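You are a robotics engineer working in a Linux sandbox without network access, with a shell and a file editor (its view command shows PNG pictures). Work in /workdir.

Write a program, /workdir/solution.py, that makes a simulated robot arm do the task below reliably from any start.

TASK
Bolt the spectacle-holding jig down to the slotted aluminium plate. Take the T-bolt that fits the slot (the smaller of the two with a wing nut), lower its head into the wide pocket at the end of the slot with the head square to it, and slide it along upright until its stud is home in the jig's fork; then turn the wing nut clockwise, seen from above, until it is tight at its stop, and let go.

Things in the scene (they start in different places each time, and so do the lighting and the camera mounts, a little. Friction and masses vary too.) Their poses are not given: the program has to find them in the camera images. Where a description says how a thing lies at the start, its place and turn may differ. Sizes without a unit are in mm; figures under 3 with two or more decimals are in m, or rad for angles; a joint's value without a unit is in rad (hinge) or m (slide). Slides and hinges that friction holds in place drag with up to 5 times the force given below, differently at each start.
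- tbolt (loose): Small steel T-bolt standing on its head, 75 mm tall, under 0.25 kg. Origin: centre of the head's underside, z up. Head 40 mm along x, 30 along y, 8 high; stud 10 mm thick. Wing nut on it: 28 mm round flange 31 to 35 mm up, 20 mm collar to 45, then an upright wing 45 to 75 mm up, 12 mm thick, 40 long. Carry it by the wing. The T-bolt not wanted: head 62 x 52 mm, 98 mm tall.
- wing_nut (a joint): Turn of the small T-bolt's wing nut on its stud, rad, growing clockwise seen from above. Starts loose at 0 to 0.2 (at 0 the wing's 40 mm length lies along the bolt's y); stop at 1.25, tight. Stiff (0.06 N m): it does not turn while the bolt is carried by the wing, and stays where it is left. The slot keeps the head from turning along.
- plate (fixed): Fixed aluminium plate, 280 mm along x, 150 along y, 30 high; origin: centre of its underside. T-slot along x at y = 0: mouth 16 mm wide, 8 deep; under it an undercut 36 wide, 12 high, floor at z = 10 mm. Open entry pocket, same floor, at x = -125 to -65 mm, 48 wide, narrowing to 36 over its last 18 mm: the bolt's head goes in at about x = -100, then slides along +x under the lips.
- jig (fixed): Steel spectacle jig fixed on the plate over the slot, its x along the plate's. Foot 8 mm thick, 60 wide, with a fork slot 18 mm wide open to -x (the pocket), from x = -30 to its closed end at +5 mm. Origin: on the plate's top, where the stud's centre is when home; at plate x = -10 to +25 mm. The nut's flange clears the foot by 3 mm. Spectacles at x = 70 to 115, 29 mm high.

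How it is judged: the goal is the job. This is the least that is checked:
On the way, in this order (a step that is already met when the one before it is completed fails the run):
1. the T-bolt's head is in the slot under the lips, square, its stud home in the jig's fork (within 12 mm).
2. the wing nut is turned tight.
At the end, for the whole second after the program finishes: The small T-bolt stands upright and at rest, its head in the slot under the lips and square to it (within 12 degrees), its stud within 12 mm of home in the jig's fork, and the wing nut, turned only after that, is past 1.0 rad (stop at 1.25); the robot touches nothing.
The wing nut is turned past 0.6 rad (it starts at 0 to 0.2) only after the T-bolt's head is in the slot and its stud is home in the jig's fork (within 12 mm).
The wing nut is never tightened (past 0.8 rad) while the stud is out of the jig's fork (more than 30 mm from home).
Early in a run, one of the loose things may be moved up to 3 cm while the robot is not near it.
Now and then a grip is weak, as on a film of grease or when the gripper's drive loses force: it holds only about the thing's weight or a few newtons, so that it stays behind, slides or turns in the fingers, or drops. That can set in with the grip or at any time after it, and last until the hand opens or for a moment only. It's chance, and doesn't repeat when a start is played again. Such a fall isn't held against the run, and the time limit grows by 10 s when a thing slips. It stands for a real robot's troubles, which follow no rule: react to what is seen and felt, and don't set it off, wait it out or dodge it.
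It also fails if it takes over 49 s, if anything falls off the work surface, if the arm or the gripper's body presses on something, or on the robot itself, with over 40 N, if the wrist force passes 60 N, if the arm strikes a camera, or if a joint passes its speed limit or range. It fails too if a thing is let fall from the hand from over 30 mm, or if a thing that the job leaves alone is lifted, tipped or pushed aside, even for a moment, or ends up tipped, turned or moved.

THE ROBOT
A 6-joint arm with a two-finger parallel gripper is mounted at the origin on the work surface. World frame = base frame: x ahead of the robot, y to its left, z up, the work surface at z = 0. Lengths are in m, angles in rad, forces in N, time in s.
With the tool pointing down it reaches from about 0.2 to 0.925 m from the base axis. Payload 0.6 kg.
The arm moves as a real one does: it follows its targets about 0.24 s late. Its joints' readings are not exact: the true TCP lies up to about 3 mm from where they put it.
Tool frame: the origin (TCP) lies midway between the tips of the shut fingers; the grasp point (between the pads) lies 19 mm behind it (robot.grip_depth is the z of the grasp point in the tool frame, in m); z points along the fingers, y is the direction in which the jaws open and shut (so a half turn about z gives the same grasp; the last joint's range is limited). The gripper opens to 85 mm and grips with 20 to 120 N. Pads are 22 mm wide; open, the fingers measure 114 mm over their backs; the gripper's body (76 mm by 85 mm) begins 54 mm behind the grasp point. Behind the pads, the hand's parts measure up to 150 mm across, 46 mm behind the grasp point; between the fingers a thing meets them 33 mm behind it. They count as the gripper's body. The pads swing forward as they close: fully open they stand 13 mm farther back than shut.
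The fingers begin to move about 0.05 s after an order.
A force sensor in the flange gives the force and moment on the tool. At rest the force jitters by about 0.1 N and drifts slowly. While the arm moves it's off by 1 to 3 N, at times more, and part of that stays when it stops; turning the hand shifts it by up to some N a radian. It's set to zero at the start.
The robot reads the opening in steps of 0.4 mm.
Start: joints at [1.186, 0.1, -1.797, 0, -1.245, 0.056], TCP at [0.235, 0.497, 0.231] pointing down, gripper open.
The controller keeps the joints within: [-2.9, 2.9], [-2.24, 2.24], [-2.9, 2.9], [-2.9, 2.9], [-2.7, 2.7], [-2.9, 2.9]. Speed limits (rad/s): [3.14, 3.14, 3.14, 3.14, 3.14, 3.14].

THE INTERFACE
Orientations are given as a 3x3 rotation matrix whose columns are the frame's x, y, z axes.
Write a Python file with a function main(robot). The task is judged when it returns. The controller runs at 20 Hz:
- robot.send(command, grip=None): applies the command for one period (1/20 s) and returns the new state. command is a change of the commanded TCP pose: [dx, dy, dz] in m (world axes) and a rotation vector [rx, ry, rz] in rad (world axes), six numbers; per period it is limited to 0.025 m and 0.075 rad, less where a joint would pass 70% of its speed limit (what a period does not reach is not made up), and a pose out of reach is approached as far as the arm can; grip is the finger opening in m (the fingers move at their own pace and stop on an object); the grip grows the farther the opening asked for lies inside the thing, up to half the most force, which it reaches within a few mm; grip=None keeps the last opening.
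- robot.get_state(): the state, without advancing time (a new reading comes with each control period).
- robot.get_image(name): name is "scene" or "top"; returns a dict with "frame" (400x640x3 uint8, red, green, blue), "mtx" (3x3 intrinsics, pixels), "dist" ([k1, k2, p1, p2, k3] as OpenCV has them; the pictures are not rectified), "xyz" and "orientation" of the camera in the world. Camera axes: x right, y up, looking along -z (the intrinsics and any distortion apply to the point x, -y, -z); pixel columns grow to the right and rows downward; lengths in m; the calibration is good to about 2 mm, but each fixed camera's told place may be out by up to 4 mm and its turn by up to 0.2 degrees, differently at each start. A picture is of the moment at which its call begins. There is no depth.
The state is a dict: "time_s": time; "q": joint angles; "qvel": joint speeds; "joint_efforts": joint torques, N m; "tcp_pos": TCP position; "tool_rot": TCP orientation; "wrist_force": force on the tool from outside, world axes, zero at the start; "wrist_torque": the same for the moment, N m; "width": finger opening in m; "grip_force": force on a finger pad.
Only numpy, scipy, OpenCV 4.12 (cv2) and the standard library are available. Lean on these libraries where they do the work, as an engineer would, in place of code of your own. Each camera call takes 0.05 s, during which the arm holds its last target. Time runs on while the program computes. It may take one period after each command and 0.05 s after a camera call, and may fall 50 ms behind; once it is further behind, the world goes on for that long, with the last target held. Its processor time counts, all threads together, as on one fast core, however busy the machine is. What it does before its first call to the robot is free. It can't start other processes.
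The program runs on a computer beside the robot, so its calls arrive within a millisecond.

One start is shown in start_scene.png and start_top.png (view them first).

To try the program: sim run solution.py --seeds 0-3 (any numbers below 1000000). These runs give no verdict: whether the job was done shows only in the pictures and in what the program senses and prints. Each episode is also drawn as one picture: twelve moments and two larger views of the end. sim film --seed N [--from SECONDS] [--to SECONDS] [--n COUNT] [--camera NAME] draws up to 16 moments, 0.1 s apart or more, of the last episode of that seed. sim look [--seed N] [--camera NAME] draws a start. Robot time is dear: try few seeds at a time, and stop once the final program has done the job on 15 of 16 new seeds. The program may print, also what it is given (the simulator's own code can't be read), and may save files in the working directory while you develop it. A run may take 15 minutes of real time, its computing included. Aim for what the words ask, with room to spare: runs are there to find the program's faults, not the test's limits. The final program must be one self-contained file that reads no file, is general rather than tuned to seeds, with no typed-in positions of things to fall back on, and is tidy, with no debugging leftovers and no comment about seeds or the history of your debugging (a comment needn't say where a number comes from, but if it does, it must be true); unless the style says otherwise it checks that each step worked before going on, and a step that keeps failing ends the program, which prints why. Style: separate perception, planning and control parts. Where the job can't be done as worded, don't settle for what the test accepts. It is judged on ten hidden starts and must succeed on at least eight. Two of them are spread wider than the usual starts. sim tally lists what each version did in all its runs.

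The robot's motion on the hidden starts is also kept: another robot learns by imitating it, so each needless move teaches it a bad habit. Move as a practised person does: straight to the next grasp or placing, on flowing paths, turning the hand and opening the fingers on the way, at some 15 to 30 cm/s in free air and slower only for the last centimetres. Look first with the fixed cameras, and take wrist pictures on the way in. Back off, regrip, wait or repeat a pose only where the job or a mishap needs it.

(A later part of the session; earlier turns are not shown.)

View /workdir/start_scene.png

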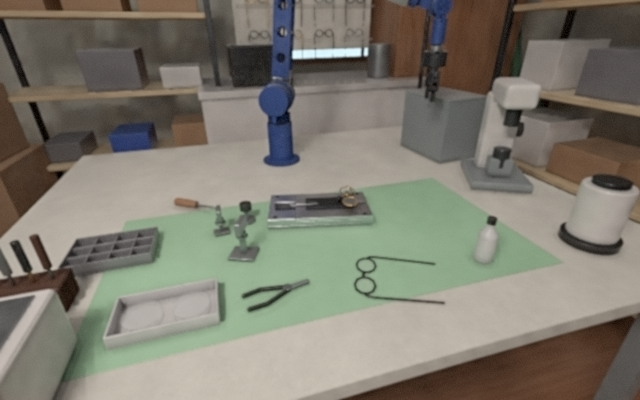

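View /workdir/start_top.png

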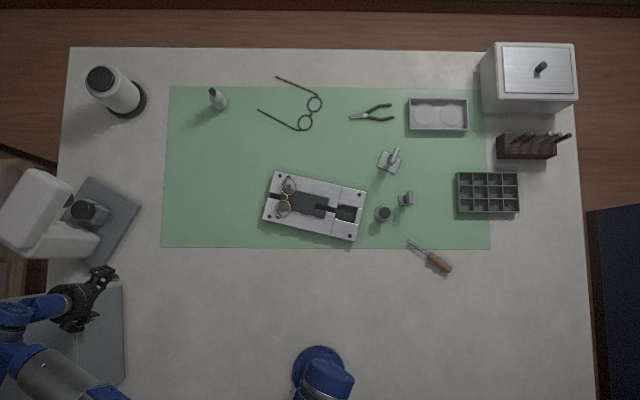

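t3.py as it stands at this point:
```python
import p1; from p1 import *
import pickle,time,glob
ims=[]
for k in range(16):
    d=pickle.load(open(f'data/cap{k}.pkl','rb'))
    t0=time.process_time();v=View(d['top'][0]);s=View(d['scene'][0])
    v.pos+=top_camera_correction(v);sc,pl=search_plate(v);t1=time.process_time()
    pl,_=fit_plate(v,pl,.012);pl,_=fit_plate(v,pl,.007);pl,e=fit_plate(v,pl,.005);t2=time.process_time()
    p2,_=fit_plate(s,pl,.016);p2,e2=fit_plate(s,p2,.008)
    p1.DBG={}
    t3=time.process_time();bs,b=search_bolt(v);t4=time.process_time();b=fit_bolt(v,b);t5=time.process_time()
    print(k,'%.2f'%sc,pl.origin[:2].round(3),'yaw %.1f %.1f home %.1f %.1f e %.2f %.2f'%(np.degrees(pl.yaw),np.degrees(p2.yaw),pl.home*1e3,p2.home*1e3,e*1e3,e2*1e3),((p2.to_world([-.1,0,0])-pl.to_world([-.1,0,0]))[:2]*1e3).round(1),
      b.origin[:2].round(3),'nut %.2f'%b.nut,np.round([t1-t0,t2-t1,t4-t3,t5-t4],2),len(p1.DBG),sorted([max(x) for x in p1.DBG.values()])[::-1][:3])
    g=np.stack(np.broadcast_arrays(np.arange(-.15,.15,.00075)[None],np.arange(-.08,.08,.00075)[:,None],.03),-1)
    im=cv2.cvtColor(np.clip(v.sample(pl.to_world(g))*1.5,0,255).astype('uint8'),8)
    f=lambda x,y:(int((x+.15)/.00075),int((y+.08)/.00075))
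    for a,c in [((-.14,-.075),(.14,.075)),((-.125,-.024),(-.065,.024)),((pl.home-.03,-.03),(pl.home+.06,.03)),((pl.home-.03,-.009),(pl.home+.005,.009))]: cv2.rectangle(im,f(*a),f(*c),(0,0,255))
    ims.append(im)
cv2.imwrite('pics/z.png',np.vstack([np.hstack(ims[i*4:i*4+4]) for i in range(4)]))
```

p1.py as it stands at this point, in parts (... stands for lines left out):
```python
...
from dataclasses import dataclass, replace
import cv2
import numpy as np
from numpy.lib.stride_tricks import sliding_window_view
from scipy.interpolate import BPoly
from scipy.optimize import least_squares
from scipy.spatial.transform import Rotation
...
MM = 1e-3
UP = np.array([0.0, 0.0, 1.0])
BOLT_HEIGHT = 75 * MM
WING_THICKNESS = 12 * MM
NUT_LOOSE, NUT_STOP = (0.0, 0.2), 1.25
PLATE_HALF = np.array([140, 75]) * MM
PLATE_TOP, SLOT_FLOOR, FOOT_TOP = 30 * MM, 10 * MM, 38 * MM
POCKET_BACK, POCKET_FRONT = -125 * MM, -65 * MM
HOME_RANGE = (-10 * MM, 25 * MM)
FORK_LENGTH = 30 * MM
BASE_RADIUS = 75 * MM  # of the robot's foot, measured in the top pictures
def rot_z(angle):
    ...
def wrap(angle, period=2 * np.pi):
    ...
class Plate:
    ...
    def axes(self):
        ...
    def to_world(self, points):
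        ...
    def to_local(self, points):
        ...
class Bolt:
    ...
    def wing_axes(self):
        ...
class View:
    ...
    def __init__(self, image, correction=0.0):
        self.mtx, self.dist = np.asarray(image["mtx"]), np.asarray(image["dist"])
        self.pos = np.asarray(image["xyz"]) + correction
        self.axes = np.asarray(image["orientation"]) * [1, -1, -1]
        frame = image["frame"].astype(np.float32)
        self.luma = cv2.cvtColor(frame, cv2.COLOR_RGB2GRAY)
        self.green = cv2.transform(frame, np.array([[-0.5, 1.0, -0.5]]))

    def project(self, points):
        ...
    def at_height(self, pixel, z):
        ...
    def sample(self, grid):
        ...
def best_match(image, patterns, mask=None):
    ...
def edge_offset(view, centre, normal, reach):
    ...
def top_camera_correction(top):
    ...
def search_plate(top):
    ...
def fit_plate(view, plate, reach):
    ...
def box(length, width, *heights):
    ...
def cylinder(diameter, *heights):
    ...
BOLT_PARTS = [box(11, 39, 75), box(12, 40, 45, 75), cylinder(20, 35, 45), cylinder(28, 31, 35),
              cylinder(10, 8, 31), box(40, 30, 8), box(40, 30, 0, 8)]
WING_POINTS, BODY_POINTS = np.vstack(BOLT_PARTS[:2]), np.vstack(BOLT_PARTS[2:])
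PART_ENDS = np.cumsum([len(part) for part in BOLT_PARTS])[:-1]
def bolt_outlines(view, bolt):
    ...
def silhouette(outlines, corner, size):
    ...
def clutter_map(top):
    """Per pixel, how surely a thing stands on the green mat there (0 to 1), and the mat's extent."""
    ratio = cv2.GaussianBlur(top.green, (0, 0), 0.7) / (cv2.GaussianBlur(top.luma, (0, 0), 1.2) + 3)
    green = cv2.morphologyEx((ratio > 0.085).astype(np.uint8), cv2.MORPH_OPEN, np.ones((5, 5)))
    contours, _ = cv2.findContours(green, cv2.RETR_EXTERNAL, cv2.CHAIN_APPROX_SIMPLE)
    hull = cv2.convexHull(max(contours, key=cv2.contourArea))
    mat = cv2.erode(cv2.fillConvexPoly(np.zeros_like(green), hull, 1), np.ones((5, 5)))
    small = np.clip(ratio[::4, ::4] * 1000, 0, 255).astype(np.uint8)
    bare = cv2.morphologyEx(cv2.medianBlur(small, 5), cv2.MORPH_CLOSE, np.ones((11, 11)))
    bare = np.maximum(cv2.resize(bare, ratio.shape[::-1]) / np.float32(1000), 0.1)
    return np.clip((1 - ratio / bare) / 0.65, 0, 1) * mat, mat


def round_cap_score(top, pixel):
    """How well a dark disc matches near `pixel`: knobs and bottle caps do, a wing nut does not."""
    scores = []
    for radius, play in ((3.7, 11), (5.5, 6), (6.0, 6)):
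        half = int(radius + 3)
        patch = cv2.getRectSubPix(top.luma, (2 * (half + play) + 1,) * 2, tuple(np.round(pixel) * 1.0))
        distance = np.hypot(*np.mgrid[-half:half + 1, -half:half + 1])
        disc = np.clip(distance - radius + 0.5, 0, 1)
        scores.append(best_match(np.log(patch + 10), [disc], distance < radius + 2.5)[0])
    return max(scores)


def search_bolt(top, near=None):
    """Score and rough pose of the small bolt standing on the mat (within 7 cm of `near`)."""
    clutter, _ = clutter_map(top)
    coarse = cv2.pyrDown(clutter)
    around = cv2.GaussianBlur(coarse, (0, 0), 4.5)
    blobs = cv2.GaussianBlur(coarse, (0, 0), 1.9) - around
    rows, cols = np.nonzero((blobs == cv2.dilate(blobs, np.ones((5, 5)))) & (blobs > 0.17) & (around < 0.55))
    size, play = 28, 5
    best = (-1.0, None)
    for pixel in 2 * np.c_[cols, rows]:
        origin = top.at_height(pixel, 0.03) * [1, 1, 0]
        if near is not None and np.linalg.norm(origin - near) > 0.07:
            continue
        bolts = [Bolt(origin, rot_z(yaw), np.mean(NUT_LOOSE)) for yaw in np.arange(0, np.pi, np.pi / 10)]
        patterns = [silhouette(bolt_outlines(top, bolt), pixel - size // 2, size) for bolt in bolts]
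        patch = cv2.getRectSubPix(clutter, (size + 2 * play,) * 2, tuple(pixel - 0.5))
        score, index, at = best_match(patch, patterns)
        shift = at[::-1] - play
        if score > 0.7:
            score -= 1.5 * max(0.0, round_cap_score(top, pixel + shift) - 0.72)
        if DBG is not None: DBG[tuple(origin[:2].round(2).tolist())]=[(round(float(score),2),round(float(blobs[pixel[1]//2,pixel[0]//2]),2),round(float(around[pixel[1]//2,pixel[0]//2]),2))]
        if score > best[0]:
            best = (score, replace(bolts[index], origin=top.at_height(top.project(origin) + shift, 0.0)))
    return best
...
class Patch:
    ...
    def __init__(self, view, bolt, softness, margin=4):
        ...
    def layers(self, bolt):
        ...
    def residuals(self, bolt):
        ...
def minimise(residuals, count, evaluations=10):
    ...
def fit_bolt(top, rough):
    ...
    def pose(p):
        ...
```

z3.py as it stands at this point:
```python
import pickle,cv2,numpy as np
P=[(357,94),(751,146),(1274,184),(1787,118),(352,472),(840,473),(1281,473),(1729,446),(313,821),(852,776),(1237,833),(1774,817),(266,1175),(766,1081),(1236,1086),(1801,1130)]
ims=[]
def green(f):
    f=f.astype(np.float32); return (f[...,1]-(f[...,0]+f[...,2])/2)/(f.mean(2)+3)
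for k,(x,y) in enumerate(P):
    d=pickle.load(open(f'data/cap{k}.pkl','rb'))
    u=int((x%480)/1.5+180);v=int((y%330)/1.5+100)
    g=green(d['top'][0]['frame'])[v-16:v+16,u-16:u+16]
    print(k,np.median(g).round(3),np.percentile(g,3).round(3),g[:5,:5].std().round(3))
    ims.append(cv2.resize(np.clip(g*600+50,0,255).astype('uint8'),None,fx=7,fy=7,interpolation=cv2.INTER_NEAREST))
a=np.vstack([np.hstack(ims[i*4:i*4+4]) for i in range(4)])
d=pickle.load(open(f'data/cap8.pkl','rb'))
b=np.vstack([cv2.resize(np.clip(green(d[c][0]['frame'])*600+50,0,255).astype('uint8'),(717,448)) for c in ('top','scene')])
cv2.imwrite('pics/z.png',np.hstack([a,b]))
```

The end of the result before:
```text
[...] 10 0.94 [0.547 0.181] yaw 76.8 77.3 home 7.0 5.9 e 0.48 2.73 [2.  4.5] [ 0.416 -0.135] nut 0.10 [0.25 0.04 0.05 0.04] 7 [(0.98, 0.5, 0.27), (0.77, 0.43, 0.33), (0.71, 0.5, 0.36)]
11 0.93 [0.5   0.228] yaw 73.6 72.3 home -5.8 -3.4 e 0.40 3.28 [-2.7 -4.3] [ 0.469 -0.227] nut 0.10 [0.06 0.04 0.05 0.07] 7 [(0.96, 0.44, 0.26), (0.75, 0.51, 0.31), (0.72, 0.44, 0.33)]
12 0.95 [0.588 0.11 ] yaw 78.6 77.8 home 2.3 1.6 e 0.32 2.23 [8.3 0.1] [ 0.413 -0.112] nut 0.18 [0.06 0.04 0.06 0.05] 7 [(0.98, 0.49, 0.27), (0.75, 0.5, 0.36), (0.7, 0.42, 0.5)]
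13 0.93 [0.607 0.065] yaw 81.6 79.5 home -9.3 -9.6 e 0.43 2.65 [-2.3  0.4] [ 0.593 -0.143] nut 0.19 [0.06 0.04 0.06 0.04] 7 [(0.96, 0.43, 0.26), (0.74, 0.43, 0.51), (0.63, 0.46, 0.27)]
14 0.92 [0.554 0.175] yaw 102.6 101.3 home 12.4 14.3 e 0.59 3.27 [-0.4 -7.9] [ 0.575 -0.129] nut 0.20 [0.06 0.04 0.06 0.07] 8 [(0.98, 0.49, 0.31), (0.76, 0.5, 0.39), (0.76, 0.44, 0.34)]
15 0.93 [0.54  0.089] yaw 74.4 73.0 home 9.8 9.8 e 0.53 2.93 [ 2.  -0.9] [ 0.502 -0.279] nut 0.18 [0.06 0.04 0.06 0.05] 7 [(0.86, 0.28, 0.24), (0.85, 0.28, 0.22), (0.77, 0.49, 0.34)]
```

```bash
cd /workdir; python3 - <<'E'
s=open('p1.py').read()
def sub(a,b,new):
    global s
    i=s.index(a); j=s.index(b,i); s=s[:i]+new+s[j:]
sub('def round_cap_score','def search_bolt','''def round_cap_score(top, origin):
    """How well a dark disc matches above `origin`: knobs and bottle caps do, a wing nut does not."""
    scores, play = [], 5
    for radius, height in ((3.7, 0.10), (5.5, 0.055), (6.0, 0.055)):
        half = int(radius + 3)
        centre = np.round(top.project(origin + height * UP))
        patch = cv2.getRectSubPix(top.luma, (2 * (half + play) + 1,) * 2, tuple(centre))
        distance = np.hypot(*np.mgrid[-half:half + 1, -half:half + 1])
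        disc = np.clip(distance - radius + 0.5, 0, 1)
        scores.append(best_match(np.log(patch + 10), [disc], distance < radius + 2.5)[0])
    return max(scores)


''')
s=s.replace('''        shift = at[::-1] - play
''','''        origin = top.at_height(top.project(origin) + at[::-1] - play, 0.0)
''').replace('round_cap_score(top, pixel + shift)','round_cap_score(top, origin)').replace('origin=top.at_height(top.project(origin) + shift, 0.0)','origin=origin')
s=s.replace('''np.array([[-0.5, 1.0, -0.5]]))
''','''np.array([[-0.5, 1.0, -0.5]]))
        self.tint = cv2.absdiff(frame[..., 0], frame[..., 2])
''')
s=s.replace('''    return np.clip((1 - ratio / bare) / 0.65, 0, 1) * mat, mat''','''    grey = np.clip(2 - cv2.blur(top.tint, (3, 3)) / 12, 0, 1)
    return np.clip((1 - ratio / bare) / 0.65, 0, 1) * mat * grey, mat''')
open('p1.py','w').write(s)
E
OMP_NUM_THREADS=1 python3 t3.py | sed 's/np.float..//g' | cut -d']' -f3-
cat > log.py <<'E'

import pickle as _pk, os as _os, time as _tm
class _Log:
    def __init__(s,r): s.r=r; s.S=[]; s.I=[]; s.grip_depth=r.grip_depth; s.N=[]
    def get_state(s): return s.r.get_state()
    def send(s,c,grip=None):
        st=s.r.send(c,grip); s.S.append(dict(st,cmd=np.array(c),grip=grip)); return st
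    def get_image(s,n):
        t=s.r.get_state(); im=s.r.get_image(n); s.I.append((n,t,im)); return im
_main=main
def main(robot):
    L=_Log(robot); globals()['LOG']=L
    try: _main(L)
    finally:
        L.get_image('scene')
        name='data/run%d.pkl'%(_tm.time()*1000%1e9)
        _pk.dump((L.S,L.I),open(name,'wb')); print('LOG',name)
E
cat > e1.py <<'E'

def tool(yaw): return rot_z(yaw)@np.diag([1.,-1,-1])
class A:
    def __init__(s,r):
        s.r=r; s.s=r.get_state(); s.p=s.s['tcp_pos'].copy(); s.R=s.s['tool_rot'].copy()
    def step(s,p,R,g=None):
        s.s=s.r.send(np.r_[p-s.p,Rotation.from_matrix(R@s.R.T).as_rotvec()],g); s.p=np.array(p); s.R=R; return s.s
    def go(s,p,R,T,g=None,stop=None,lin=False):
        p0,R0=s.p,s.R; w=Rotation.from_matrix(R@R0.T).as_rotvec(); n=int(T*20)
        for i in range(1,n+1):
            u=i/n; u=u if lin else u*u*(3-2*u)
            s.step(p0+u*(p-p0),Rotation.from_rotvec(w*u).as_matrix()@R0,g)
            if stop and stop(s.s): return True
def main(robot):
    v=View(robot.get_image('top'));robot.get_image('scene'); v.pos+=top_camera_correction(v)
    _,pl=search_plate(v)
    for r in(.012,.007,.005): pl,e=fit_plate(v,pl,r)
    _,b=search_bolt(v);b=fit_bolt(v,b); print(pl,b,robot.get_state()['time_s'])
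    a=A(robot); W=b.wing_axes; gy=wrap(np.arctan2(W[1,1],W[0,1]),np.pi)
    k=[0]
    def snap(s):
        k[0]+=1
        if k[0]%8==0: robot.get_image('top');robot.get_image('scene')
    a.go(b.origin+.13*UP,tool(gy),3.5,.04,snap); a.go(b.origin+.05*UP,tool(gy),1.,stop=snap); a.go(a.p,a.R,.5)
    a.go(a.p,a.R,.8,0.); 
    a.go(b.origin+.17*UP,a.R,1.2,stop=snap)
    py=wrap(pl.yaw+np.pi/2-b.nut,np.pi)
    a.go(pl.to_world([-.098,0,.17]),tool(py),1.6,stop=snap);a.go(pl.to_world([-.098,0,.09]),tool(py),1.,stop=snap); a.go(a.p,a.R,.5);robot.get_image('top');robot.get_image('scene')
    f0=a.s['wrist_force']
    a.go(pl.to_world([-.098,0,.055]),a.R,2.3,stop=lambda s:s['wrist_force'][2]-f0[2]>4,lin=True)
    p=a.s['tcp_pos'].copy(); print('floor',p,a.p,a.s['time_s']); a.go(a.p,a.R,.15); a.go(np.r_[a.p[:2],p[2]+.002],a.R,.1); a.go(a.p,a.R,.5);robot.get_image('scene')
    f0=a.s['wrist_force']; ex=pl.axes[:,0]
    a.go(a.p+ex*(pl.home+.098-.008),a.R,2.5,stop=lambda s:np.linalg.norm(s['wrist_force']-f0)>10)
    a.go(a.p+ex*.015,a.R,1.5,stop=lambda s:np.linalg.norm(s['wrist_force']-f0)>4,lin=True)
    p=a.s['tcp_pos'].copy(); print('home',pl.to_local(p),pl.home,a.s['time_s']);a.go(a.p,a.R,.15); a.go(a.p-ex*.004,a.R,.1); a.go(a.p,a.R,.4);robot.get_image('scene')
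    t0=a.s['wrist_torque']
    a.go(a.p,rot_z(-1.5)@a.R,3.5,stop=lambda s:s['wrist_torque'][2]-t0[2]>.7 or np.linalg.norm(s['wrist_force']-f0)>25,lin=True)
    print('turned',a.s['time_s']);a.go(a.p,a.R,.15);a.go(a.p,rot_z(.1)@a.R,.1)
    a.go(a.p,a.R,.6,.04);a.go(a.p+.07*UP,a.R,.8)
E
cat p1.py e1.py log.py > dev.py; sim run dev.py --seeds 0
```

```text
 [ 0.593 -0.288] nut 0.03 [0.19 0.04 0.06 0.09] 6 [(0.96, 0.47, 0.3), (0.73, 0.49, 0.35), (0.72, 0.42, 0.53)]
 [ 0.49  -0.113] nut 0.09 [0.07 0.04 0.07 0.09] 8 [(0.95, 0.47, 0.25), (0.74, 0.43, 0.52), (0.67, 0.5, 0.32)]
 [ 0.403 -0.178] nut 0.20 [0.07 0.05 0.05 0.06] 5 [(0.97, 0.49, 0.28), (0.8, 0.24, 0.13), (0.72, 0.5, 0.32)]
 [ 0.559 -0.25 ] nut 0.13 [0.07 0.04 0.06 0.05] 6 [(0.97, 0.45, 0.36), (0.67, 0.49, 0.38), (0.67, 0.42, 0.54)]
 [ 0.504 -0.283] nut 0.14 [0.07 0.04 0.05 0.04] 5 [(0.96, 0.46, 0.28), (0.74, 0.49, 0.32), (0.71, 0.43, 0.54)]
 [ 0.486 -0.294] nut 0.08 [0.07 0.04 0.05 0.1 ] 5 [(0.92, 0.46, 0.33), (0.73, 0.48, 0.36), (0.68, 0.49, 0.34)]
 [ 0.507 -0.191] nut 0.11 [0.06 0.04 0.06 0.04] 6 [(0.94, 0.36, 0.23), (0.75, 0.5, 0.32), (0.74, 0.42, 0.53)]
 [ 0.562 -0.153] nut 0.03 [0.07 0.04 0.07 0.06] 8 [(0.98, 0.49, 0.3), (0.68, 0.49, 0.37), (0.67, 0.48, 0.34)]
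 [ 0.469 -0.207] nut 0.06 [0.07 0.04 0.06 0.04] 7 [(0.97, 0.48, 0.31), (0.7, 0.41, 0.54), (0.66, 0.51, 0.34)]
 [ 0.546 -0.321] nut 0.14 [0.07 0.04 0.05 0.1 ] 5 [(0.97, 0.47, 0.29), (0.78, 0.5, 0.33), (0.71, 0.43, 0.54)]
 [ 0.416 -0.135] nut 0.10 [0.06 0.04 0.06 0.05] 7 [(0.98, 0.5, 0.27), (0.71, 0.5, 0.36), (0.69, 0.42, 0.54)]
 [ 0.469 -0.227] nut 0.10 [0.06 0.04 0.05 0.07] 6 [(0.96, 0.44, 0.26), (0.75, 0.51, 0.31), (0.69, 0.49, 0.32)]
 [ 0.413 -0.112] nut 0.18 [0.06 0.04 0.06 0.05] 7 [(0.98, 0.49, 0.27), (0.75, 0.5, 0.36), (0.7, 0.42, 0.5)]
 [ 0.593 -0.143] nut 0.19 [0.07 0.04 0.06 0.04] 6 [(0.96, 0.43, 0.26), (0.74, 0.43, 0.51), (0.63, 0.46, 0.27)]
 [ 0.575 -0.129] nut 0.20 [0.07 0.04 0.07 0.08] 8 [(0.98, 0.49, 0.31), (0.76, 0.5, 0.39), (0.65, 0.4, 0.54)]
 [ 0.502 -0.279] nut 0.18 [0.07 0.04 0.06 0.05] 6 [(0.85, 0.28, 0.22), (0.77, 0.49, 0.34), (0.67, 0.5, 0.36)]
seed 0: ran (20.02 s, 0.37 s of it while the program computed)
  peaks (forces smoothed over 0.04 s; joint_speed as a share of its limit): {'wrist_N': 27.39, 'joint_speed': 0.51}
  printed:
    Plate(origin=array([0.54107216, 0.01381416, 0.        ]), yaw=np.float64(1.273928992784727), home=np.float64(0.017764768745903114)) Bolt(origin=array([ 0.59342051, -0.28763297,  0.        ]), axes=array([[ 0.98899302,  0.14796215,  0.        ],
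           [-0.14796215,  0.98899302,  0.        ],
           [ 0.        ,  0.        ,  1.        ]]), nut=np.float64(0.02831683938118701)) 0.25
    floor [ 0.51285145 -0.07935239  0.08167665] [ 0.51240461 -0.07989909  0.07706522] 13.3
    home [-0.02507237  0.00044676  0.08444195] 0.017764768745903114 15.95
    turned 16.8
    LOG data/run220538991.pkl
seed 0 drawn, picture: /workdir/pics/film_17_0.png
1 run
```

View /workdir/pics/film_17_0.png

```bash
cd /workdir; cat > show.py <<'E'
import pickle,sys,numpy as np,cv2
S,I=pickle.load(open(sys.argv[1],'rb'));a,b=map(float,sys.argv[2:4]);st=int(sys.argv[4]) if len(sys.argv)>4 else 1
np.set_printoptions(suppress=True,linewidth=200,formatter={'float':lambda x:'%6.1f'%x})
c=S[0]['tcp_pos'].copy();cy=np.arctan2(S[0]['tool_rot'][1,0],S[0]['tool_rot'][0,0])
for i,s in enumerate(S):
    c=c+s['cmd'][:3];cy+=s['cmd'][5]
    R=s['tool_rot']
    if a<=s['time_s']<=b and i%st==0: print('%.2f'%s['time_s'],s['tcp_pos']*1e3,(c-s['tcp_pos'])*1e3,'yaw %.3f %.3f'%(np.arctan2(R[1,0],R[0,0]),cy),'F',s['wrist_force'],'T',s['wrist_torque']*100,'w %.1f g %.0f'%(s['width']*1e3,s['grip_force']))
E
cat > ims.py <<'E'
import pickle,sys,numpy as np,cv2
S,I=pickle.load(open(sys.argv[1],'rb'));cam=sys.argv[2];a,b=map(float,sys.argv[3:5])
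sl=np.s_[100:300,240:500] if cam=='top' else np.s_[110:290,160:400]
L=[]
for n,t,im in I:
    if n==cam and a<=t['time_s']<=b:
        f=cv2.resize(im['frame'][sl][...,::-1],None,fx=2,fy=2,interpolation=cv2.INTER_CUBIC);cv2.putText(f,'%.2f'%t['time_s'],(5,20),0,.7,(0,0,255),2);L.append(f)
L=L[:16]
while len(L)%4:L.append(L[0]*0)
cv2.imwrite('pics/z.png',np.vstack([np.hstack(L[i:i+4]) for i in range(0,len(L),4)]))
E
python3 show.py data/run220538991.pkl 0 12 3;python3 show.py data/run220538991.pkl 12.5 14; python3 ims.py data/run220538991.pkl top 1.5 13
```

View /workdir/pics/z.png

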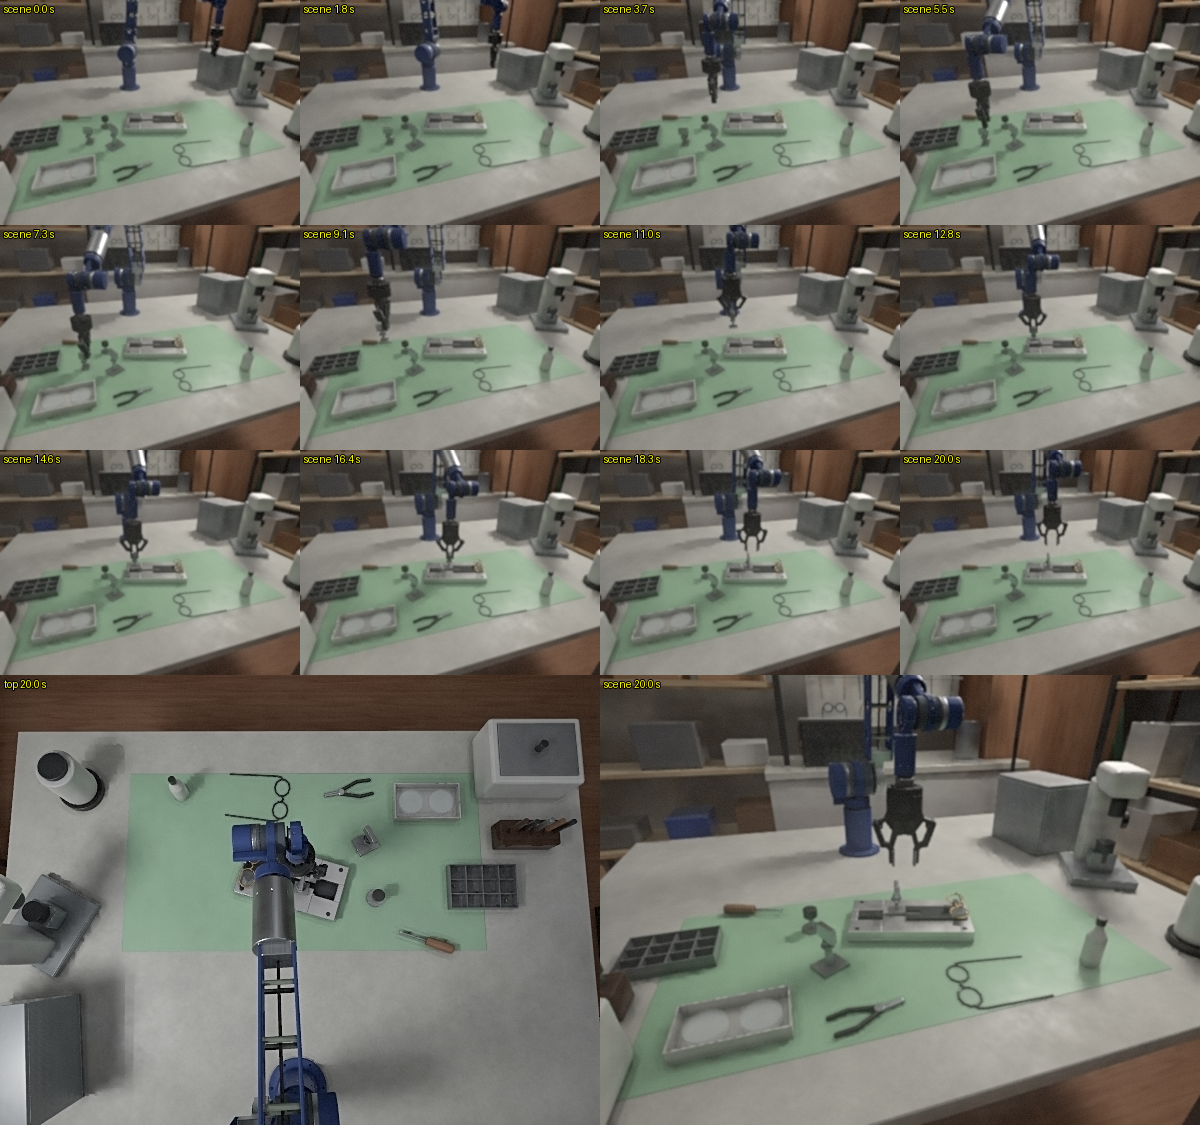

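```text
0.30 [ 234.4  496.8  230.4] [   0.2   -0.5   -0.1] yaw 1.130 1.130 F [  -0.1    0.0   -0.1] T [  -0.9   -0.5   -0.4] w 85.4 g 0
0.45 [ 234.5  496.6  230.4] [   3.3   -7.2   -0.9] yaw 1.131 1.132 F [   0.0    0.1    0.2] T [  -0.2    1.6    0.1] w 66.2 g 0
0.60 [ 236.6  492.4  230.1] [   7.8  -17.6   -2.5] yaw 1.133 1.137 F [  -0.6    0.5   -0.2] T [   3.0    0.8   -0.2] w 43.8 g 0
0.85 [ 245.0  474.6  228.4] [   9.3  -21.2   -3.6] yaw 1.137 1.145 F [  -0.2    0.1    0.3] T [   1.6    1.5   -0.8] w 40.1 g 0
1.00 [ 251.5  461.3  226.8] [  15.4  -35.6   -5.5] yaw 1.143 1.154 F [  -0.3    1.1   -0.6] T [   5.2    2.5   -1.0] w 40.1 g 0
1.15 [ 262.0  438.6  223.8] [  20.1  -46.0   -6.8] yaw 1.151 1.165 F [  -0.1    0.8   -0.2] T [   3.1    2.7    0.4] w 40.1 g 0
1.40 [ 280.5  398.7  219.0] [  18.9  -43.9   -6.8] yaw 1.163 1.178 F [  -0.6    2.1   -0.5] T [   6.4    3.1   -0.4] w 40.1 g 0
1.55 [ 293.5  371.2  215.4] [  25.0  -58.1   -8.6] yaw 1.174 1.192 F [  -0.8    1.4    0.0] T [   3.2    3.0    0.4] w 40.1 g 0
1.80 [ 321.6  310.0  207.6] [  17.4  -41.9   -6.5] yaw 1.191 1.207 F [  -0.5   -0.3   -0.5] T [  -6.0   -1.0    0.8] w 40.1 g 0
1.95 [ 334.6  281.9  204.1] [  26.2  -61.2   -9.1] yaw 1.203 1.223 F [   0.2    1.3   -0.4] T [   6.6    3.9   -0.1] w 40.1 g 0
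2.10 [ 352.7  243.5  199.1] [  30.6  -71.9  -10.3] yaw 1.218 1.239 F [  -1.1    0.8    0.6] T [   2.5    4.2    0.1] w 40.1 g 0
2.35 [ 383.5  175.4  190.3] [  22.7  -54.0   -8.0] yaw 1.236 1.256 F [  -0.7    0.4   -0.6] T [   0.9    2.4    1.1] w 40.1 g 0
2.50 [ 399.2  141.2  186.6] [  30.1  -70.2  -10.7] yaw 1.251 1.273 F [  -1.6    0.9   -0.3] T [   5.5    4.8    0.6] w 40.1 g 0
2.65 [ 419.3   97.2  180.5] [  32.8  -76.1  -11.0] yaw 1.266 1.290 F [  -0.7    0.7   -0.2] T [   3.2    4.0    1.2] w 40.1 g 0
2.90 [ 448.1   31.9  172.0] [  26.3  -59.4   -8.7] yaw 1.286 1.306 F [  -0.8    0.4    0.2] T [   3.9    5.6   -0.1] w 40.1 g 0
3.05 [ 465.3   -4.9  167.7] [  30.4  -69.3  -10.4] yaw 1.300 1.322 F [  -1.2   -0.0    0.7] T [   2.6    2.6    0.3] w 40.1 g 0
3.30 [ 497.5  -74.7  158.8] [  18.4  -43.5   -7.1] yaw 1.320 1.337 F [  -0.6   -0.8   -0.6] T [  -5.7   -0.2   -1.1] w 40.1 g 0
3.45 [ 509.5 -103.7  154.9] [  24.9  -55.0   -8.4] yaw 1.332 1.351 F [  -1.9    1.0    0.7] T [   4.0    7.1    0.6] w 40.1 g 0
3.60 [ 525.7 -137.9  151.0] [  25.3  -57.1   -9.2] yaw 1.344 1.363 F [  -2.1    0.6   -1.1] T [   1.1    5.0    0.5] w 40.1 g 0
3.85 [ 549.6 -191.0  143.8] [  15.8  -35.3   -5.9] yaw 1.360 1.373 F [  -1.1    0.1    0.2] T [  -0.4    4.9    0.6] w 40.1 g 0
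4.00 [ 559.9 -213.0  141.1] [  17.3  -39.1   -6.5] yaw 1.369 1.382 F [  -2.4    1.4   -0.2] T [   3.8    6.8   -0.3] w 40.1 g 0
4.15 [ 571.5 -237.3  138.0] [  14.5  -34.0   -5.9] yaw 1.378 1.388 F [  -1.5    0.3   -0.2] T [   2.6    5.7   -1.4] w 40.1 g 0
4.40 [ 584.0 -265.9  133.7] [   7.5  -17.5   -3.1] yaw 1.387 1.393 F [  -2.3    0.8   -0.0] T [   0.7    5.0   -0.1] w 40.1 g 0
4.55 [ 589.0 -276.4  132.5] [   4.4  -11.2   -2.5] yaw 1.391 1.394 F [  -1.1    1.0   -0.2] T [   1.1    5.4    0.7] w 40.1 g 0
4.80 [ 592.8 -285.2  130.2] [   0.7   -2.4   -5.0] yaw 1.394 1.394 F [  -1.6    0.5   -0.3] T [   1.2    6.4    0.9] w 40.1 g 0
4.95 [ 593.7 -286.4  127.7] [  -0.3   -1.2  -15.0] yaw 1.394 1.394 F [  -1.5    0.7    0.1] T [   1.5    5.5    0.1] w 40.1 g 0
5.10 [ 594.5 -287.0  119.4] [  -1.0   -0.6  -23.4] yaw 1.394 1.394 F [  -2.1    0.2    0.0] T [   0.0    6.1    0.9] w 40.1 g 0
5.35 [ 593.4 -286.8   96.7] [   0.1   -0.8  -18.6] yaw 1.394 1.394 F [  -1.4    0.6    0.8] T [   2.0    6.1    0.9] w 40.1 g 0
5.50 [ 594.0 -287.1   85.8] [  -0.6   -0.5  -23.3] yaw 1.394 1.394 F [  -1.9   -0.2    0.2] T [   1.9    5.0    0.1] w 40.1 g 0
5.65 [ 593.8 -287.1   71.3] [  -0.3   -0.6  -19.1] yaw 1.394 1.394 F [  -2.0    0.3    0.7] T [   0.8    5.5    0.7] w 40.1 g 0
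5.90 [ 593.5 -287.0   55.7] [  -0.1   -0.7   -5.7] yaw 1.394 1.394 F [  -1.4   -0.2    0.5] T [   0.3    4.8    0.7] w 40.1 g 0
6.05 [ 593.7 -287.1   52.7] [  -0.3   -0.5   -2.7] yaw 1.394 1.394 F [  -1.6    0.2    0.4] T [   0.2    5.9    0.3] w 40.1 g 0
6.20 [ 593.8 -287.1   51.7] [  -0.4   -0.5   -1.7] yaw 1.394 1.394 F [  -1.4    0.4    0.3] T [   1.3    5.0    0.1] w 40.1 g 0
6.35 [ 593.8 -287.1   51.3] [  -0.4   -0.5   -1.3] yaw 1.394 1.394 F [  -1.3    0.5    0.4] T [   1.3    4.3    0.2] w 40.1 g 0
6.50 [ 593.8 -287.1   51.2] [  -0.4   -0.5   -1.2] yaw 1.394 1.394 F [  -0.8    0.7    0.3] T [   2.6   -0.7    0.4] w 26.9 g 0
6.65 [ 594.0 -287.2   51.3] [  -0.6   -0.5   -1.3] yaw 1.394 1.394 F [  -1.7    0.1    3.5] T [  -2.9    7.8   -0.9] w 10.7 g 59
6.80 [ 594.0 -287.2   51.3] [  -0.6   -0.5   -1.3] yaw 1.394 1.394 F [  -1.6    0.5    4.8] T [  -0.2    6.7   -1.1] w 10.7 g 59
6.95 [ 594.0 -287.2   51.3] [  -0.6   -0.5   -1.3] yaw 1.394 1.394 F [  -1.7    0.6    4.7] T [  -0.3    7.3   -0.6] w 10.7 g 59
7.10 [ 594.0 -287.2   51.3] [  -0.6   -0.5   -1.3] yaw 1.394 1.394 F [  -1.7    0.7    4.5] T [   0.1    6.9    0.1] w 10.7 g 59
7.25 [ 594.0 -287.2   51.3] [  -0.6   -0.5    1.1] yaw 1.394 1.394 F [  -1.5    0.3    4.2] T [  -4.0    0.8   -0.7] w 10.7 g 59
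7.40 [ 593.2 -286.8   51.5] [   0.3   -0.9   12.0] yaw 1.394 1.394 F [  -1.2    0.1   -1.5] T [   0.6    0.6    0.3] w 10.7 g 58
7.65 [ 592.6 -286.5   63.7] [   0.8   -1.1   17.4] yaw 1.394 1.394 F [  -1.6   -0.1   -2.4] T [   2.6    1.1    1.3] w 10.7 g 58
7.80 [ 593.0 -286.7   75.2] [   0.4   -1.0   27.3] yaw 1.394 1.394 F [  -1.3    0.7   -2.7] T [   3.7    4.8   -0.1] w 10.7 g 58
7.95 [ 593.6 -286.9   93.5] [  -0.2   -0.7   31.3] yaw 1.394 1.394 F [  -1.8    0.4   -2.2] T [   3.1    4.8   -0.2] w 10.7 g 58
8.20 [ 594.2 -287.2  122.2] [  -0.8   -0.5   23.2] yaw 1.394 1.394 F [  -1.8    0.3   -2.4] T [   1.8    3.9    0.7] w 10.7 g 58
8.35 [ 593.5 -286.9  136.9] [  -0.1   -0.7   24.2] yaw 1.394 1.394 F [  -2.1   -0.6   -1.9] T [   2.5    4.6    0.1] w 10.7 g 58
8.60 [ 594.1 -287.2  161.4] [  -0.7   -0.4    7.9] yaw 1.394 1.394 F [  -1.3   -0.2   -2.1] T [   2.0    3.3    0.7] w 10.7 g 58
8.75 [ 593.7 -287.1  167.1] [  -1.2    1.8    2.9] yaw 1.394 1.375 F [  -1.2    0.3   -2.3] T [   3.3    2.2    0.3] w 10.7 g 58
8.90 [ 593.2 -286.1  169.9] [  -5.1   12.1    0.1] yaw 1.376 1.281 F [  -1.3   -0.6   -2.5] T [  -1.4    0.2    1.1] w 10.7 g 58
9.15 [ 587.9 -273.2  171.1] [  -7.1   18.1   -1.1] yaw 1.273 1.125 F [  -0.3   -0.2   -1.7] T [   0.7    0.5    0.5] w 10.7 g 58
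9.30 [ 583.7 -261.9  171.1] [ -12.4   31.0   -1.1] yaw 1.173 0.924 F [  -0.1   -1.0   -2.5] T [  -3.1   -2.8    1.5] w 10.7 g 58
9.45 [ 576.1 -242.2  171.2] [ -15.6   39.0   -1.2] yaw 1.011 0.695 F [   1.0   -0.7   -1.3] T [  -2.0   -5.8    0.0] w 10.7 g 58
9.70 [ 563.1 -208.0  171.6] [ -14.0   34.0   -1.6] yaw 0.742 0.454 F [   2.4   -1.3   -2.1] T [  -5.4  -11.5   -1.1] w 10.7 g 58
9.85 [ 554.8 -186.5  171.4] [ -16.7   40.8   -1.4] yaw 0.568 0.219 F [   2.7   -1.8   -1.3] T [  -5.1  -12.6   -2.1] w 10.7 g 58
10.10 [ 538.3 -144.2  171.6] [ -10.3   24.2   -1.6] yaw 0.244 0.006 F [   4.0   -2.1   -1.7] T [  -0.1  -12.5   -4.1] w 10.7 g 58
10.25 [ 532.0 -127.7  171.7] [ -12.1   28.7   -1.7] yaw 0.103 -0.167 F [   2.9   -3.5   -1.7] T [ -15.1  -18.1   -4.5] w 10.7 g 58
10.40 [ 524.7 -109.4  171.6] [ -10.3   24.3   -1.6] yaw -0.049 -0.283 F [   3.8   -3.7   -1.7] T [ -13.6  -17.0   -5.8] w 10.7 g 58
10.65 [ 516.0  -87.2  171.6] [  -3.6    7.3   -1.6] yaw -0.226 -0.325 F [   4.7   -5.4   -1.4] T [ -16.6  -17.2   -7.7] w 10.7 g 58
10.80 [ 514.0  -82.3  171.5] [  -1.6    2.4   -6.3] yaw -0.270 -0.325 F [   3.9   -5.7   -1.7] T [ -17.7  -17.0   -6.4] w 10.7 g 58
10.95 [ 513.5  -80.5  168.7] [  -1.1    0.6  -15.9] yaw -0.287 -0.325 F [   4.6   -5.5   -1.5] T [ -18.1  -17.3   -6.5] w 10.7 g 58
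11.20 [ 512.7  -79.6  155.4] [  -0.3   -0.3  -19.4] yaw -0.293 -0.325 F [   3.7   -4.9   -1.7] T [ -18.9  -15.6   -6.7] w 10.7 g 58
11.35 [ 513.1  -79.5  143.8] [  -0.7   -0.4  -25.6] yaw -0.294 -0.325 F [   3.7   -5.2   -1.2] T [ -16.7  -17.3   -6.3] w 10.7 g 58
11.60 [ 512.4  -79.3  117.6] [   0.0   -0.6  -15.1] yaw -0.294 -0.325 F [   3.8   -5.3   -1.9] T [ -17.6  -17.1   -5.5] w 10.7 g 58
11.75 [ 512.8  -79.3  108.2] [  -0.4   -0.6  -16.0] yaw -0.294 -0.325 F [   4.5   -6.0   -1.3] T [ -18.6  -18.1   -6.5] w 10.7 g 58
11.90 [ 512.8  -79.3   98.8] [  -0.4   -0.6   -8.8] yaw -0.294 -0.325 F [   4.8   -5.5   -1.9] T [ -18.6  -19.3   -6.4] w 10.7 g 58
12.50 [ 512.8  -79.3   91.2] [  -0.3   -0.6   -1.9] yaw -0.294 -0.325 F [   4.4   -5.1   -1.4] T [ -17.3  -16.7   -6.5] w 10.7 g 58
12.55 [ 512.7  -79.3   91.1] [  -0.3   -0.6   -2.6] yaw -0.294 -0.325 F [   4.2   -5.1   -1.3] T [ -18.4  -17.2   -4.9] w 10.7 g 58
12.60 [ 512.8  -79.3   90.9] [  -0.4   -0.6   -3.2] yaw -0.294 -0.325 F [   4.6   -5.1   -1.3] T [ -17.0  -17.6   -6.1] w 10.7 g 58
12.65 [ 512.8  -79.3   90.6] [  -0.4   -0.6   -3.7] yaw -0.294 -0.325 F [   4.3   -5.0   -1.3] T [ -18.2  -17.7   -5.3] w 10.7 g 58
12.70 [ 512.8  -79.3   90.1] [  -0.4   -0.6   -3.9] yaw -0.294 -0.325 F [   4.3   -5.2   -1.6] T [ -17.6  -16.5   -6.1] w 10.7 g 58
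12.75 [ 512.7  -79.3   89.5] [  -0.3   -0.6   -4.1] yaw -0.294 -0.325 F [   3.9   -5.2   -1.2] T [ -17.6  -17.9   -5.7] w 10.7 g 58
12.80 [ 512.7  -79.3   88.9] [  -0.3   -0.6   -4.2] yaw -0.294 -0.325 F [   4.3   -4.8   -1.4] T [ -18.0  -18.9   -6.7] w 10.7 g 58
12.85 [ 512.7  -79.3   88.2] [  -0.3   -0.6   -4.3] yaw -0.294 -0.325 F [   4.1   -5.2   -1.4] T [ -17.6  -18.8   -5.2] w 10.7 g 58
12.90 [ 512.7  -79.3   87.4] [  -0.3   -0.6   -4.3] yaw -0.294 -0.325 F [   4.3   -5.0   -1.4] T [ -17.9  -18.9   -5.7] w 10.7 g 58
12.95 [ 512.7  -79.3   86.7] [  -0.2   -0.6   -4.3] yaw -0.294 -0.325 F [   4.1   -5.5   -1.5] T [ -17.9  -18.2   -6.6] w 10.7 g 58
13.00 [ 512.6  -79.3   86.0] [  -0.2   -0.6   -4.4] yaw -0.294 -0.325 F [   4.5   -5.5   -1.5] T [ -18.4  -17.7   -6.8] w 10.7 g 58
13.05 [ 512.7  -79.3   85.2] [  -0.2   -0.6   -4.4] yaw -0.294 -0.325 F [   4.4   -5.5   -1.4] T [ -19.0  -17.8   -6.5] w 10.7 g 58
13.10 [ 512.7  -79.3   84.5] [  -0.3   -0.6   -4.4] yaw -0.294 -0.325 F [   4.5   -5.0   -1.8] T [ -17.7  -18.1   -5.8] w 10.7 g 58
13.15 [ 512.7  -79.3   83.7] [  -0.3   -0.6   -4.4] yaw -0.294 -0.325 F [   4.7   -5.4   -1.5] T [ -18.1  -18.4   -5.9] w 10.7 g 58
13.20 [ 512.7  -79.3   83.0] [  -0.3   -0.6   -4.4] yaw -0.294 -0.325 F [   4.3   -5.2   -1.2] T [ -17.6  -17.6   -6.4] w 10.7 g 58
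13.25 [ 512.7  -79.3   82.2] [  -0.3   -0.6   -4.4] yaw -0.294 -0.325 F [   4.2   -5.3   -1.5] T [ -19.2  -16.6   -5.5] w 10.7 g 58
13.30 [ 512.9  -79.4   81.7] [  -0.4   -0.5   -4.6] yaw -0.294 -0.325 F [   4.4   -6.4    2.6] T [ -27.9   -9.0   -4.3] w 10.7 g 59
13.35 [ 513.2  -79.5   81.5] [  -0.8   -0.4   -4.4] yaw -0.294 -0.325 F [   3.8   -5.9    7.4] T [ -18.9    8.1   -5.7] w 10.7 g 59
13.40 [ 513.5  -79.6   81.4] [  -1.1   -0.3   -4.3] yaw -0.293 -0.325 F [   2.9   -6.0    9.7] T [ -23.6   28.4   -6.3] w 10.7 g 60
13.45 [ 513.7  -79.7   81.3] [  -1.3   -0.2   -4.2] yaw -0.293 -0.325 F [   2.3   -5.7   11.6] T [ -20.9   44.6   -5.3] w 10.7 g 60
13.50 [ 513.8  -79.7   81.2] [  -1.4   -0.2   -0.8] yaw -0.293 -0.325 F [   2.2   -5.8   12.5] T [ -21.5   55.1   -5.6] w 10.7 g 60
13.55 [ 513.9  -79.7   81.2] [  -1.5   -0.2    2.5] yaw -0.293 -0.325 F [   1.8   -5.7   12.3] T [ -18.0   62.4   -3.8] w 10.7 g 60
13.60 [ 513.8  -79.7   81.2] [  -1.4   -0.2    2.4] yaw -0.293 -0.325 F [   1.9   -5.5   10.6] T [ -13.1   56.3   -5.2] w 10.7 g 60
13.65 [ 513.4  -79.6   81.5] [  -1.0   -0.3    2.2] yaw -0.293 -0.325 F [   2.6   -4.4    4.5] T [   5.6   24.4   -6.6] w 10.7 g 59
13.70 [ 513.1  -79.6   81.7] [  -0.7   -0.3    1.9] yaw -0.293 -0.325 F [   3.9   -5.1   -0.4] T [ -11.2   -9.8   -6.1] w 10.7 g 58
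13.75 [ 512.9  -79.5   82.0] [  -0.5   -0.4    1.7] yaw -0.293 -0.325 F [   4.0   -5.3   -1.9] T [ -18.6  -18.9   -5.9] w 10.7 g 58
13.80 [ 512.5  -79.5   82.3] [  -0.1   -0.4    1.4] yaw -0.293 -0.325 F [   3.9   -5.5   -1.7] T [ -18.3  -16.8   -6.4] w 10.7 g 58
13.85 [ 512.2  -79.4   82.6] [   0.2   -0.5    1.1] yaw -0.294 -0.325 F [   4.1   -5.2   -1.8] T [ -19.1  -17.4   -6.3] w 10.7 g 58
13.90 [ 512.1  -79.3   82.9] [   0.3   -0.6    0.8] yaw -0.294 -0.325 F [   4.0   -5.2   -1.7] T [ -17.9  -16.2   -5.6] w 10.7 g 58
13.95 [ 512.1  -79.3   83.2] [   0.3   -0.6    0.5] yaw -0.294 -0.325 F [   3.7   -5.0   -1.8] T [ -17.3  -16.9   -5.8] w 10.7 g 58
14.00 [ 512.0  -79.3   83.4] [   0.4   -0.6    0.3] yaw -0.294 -0.325 F [   4.2   -4.9   -1.8] T [ -17.9  -17.4   -5.4] w 10.7 g 58
```

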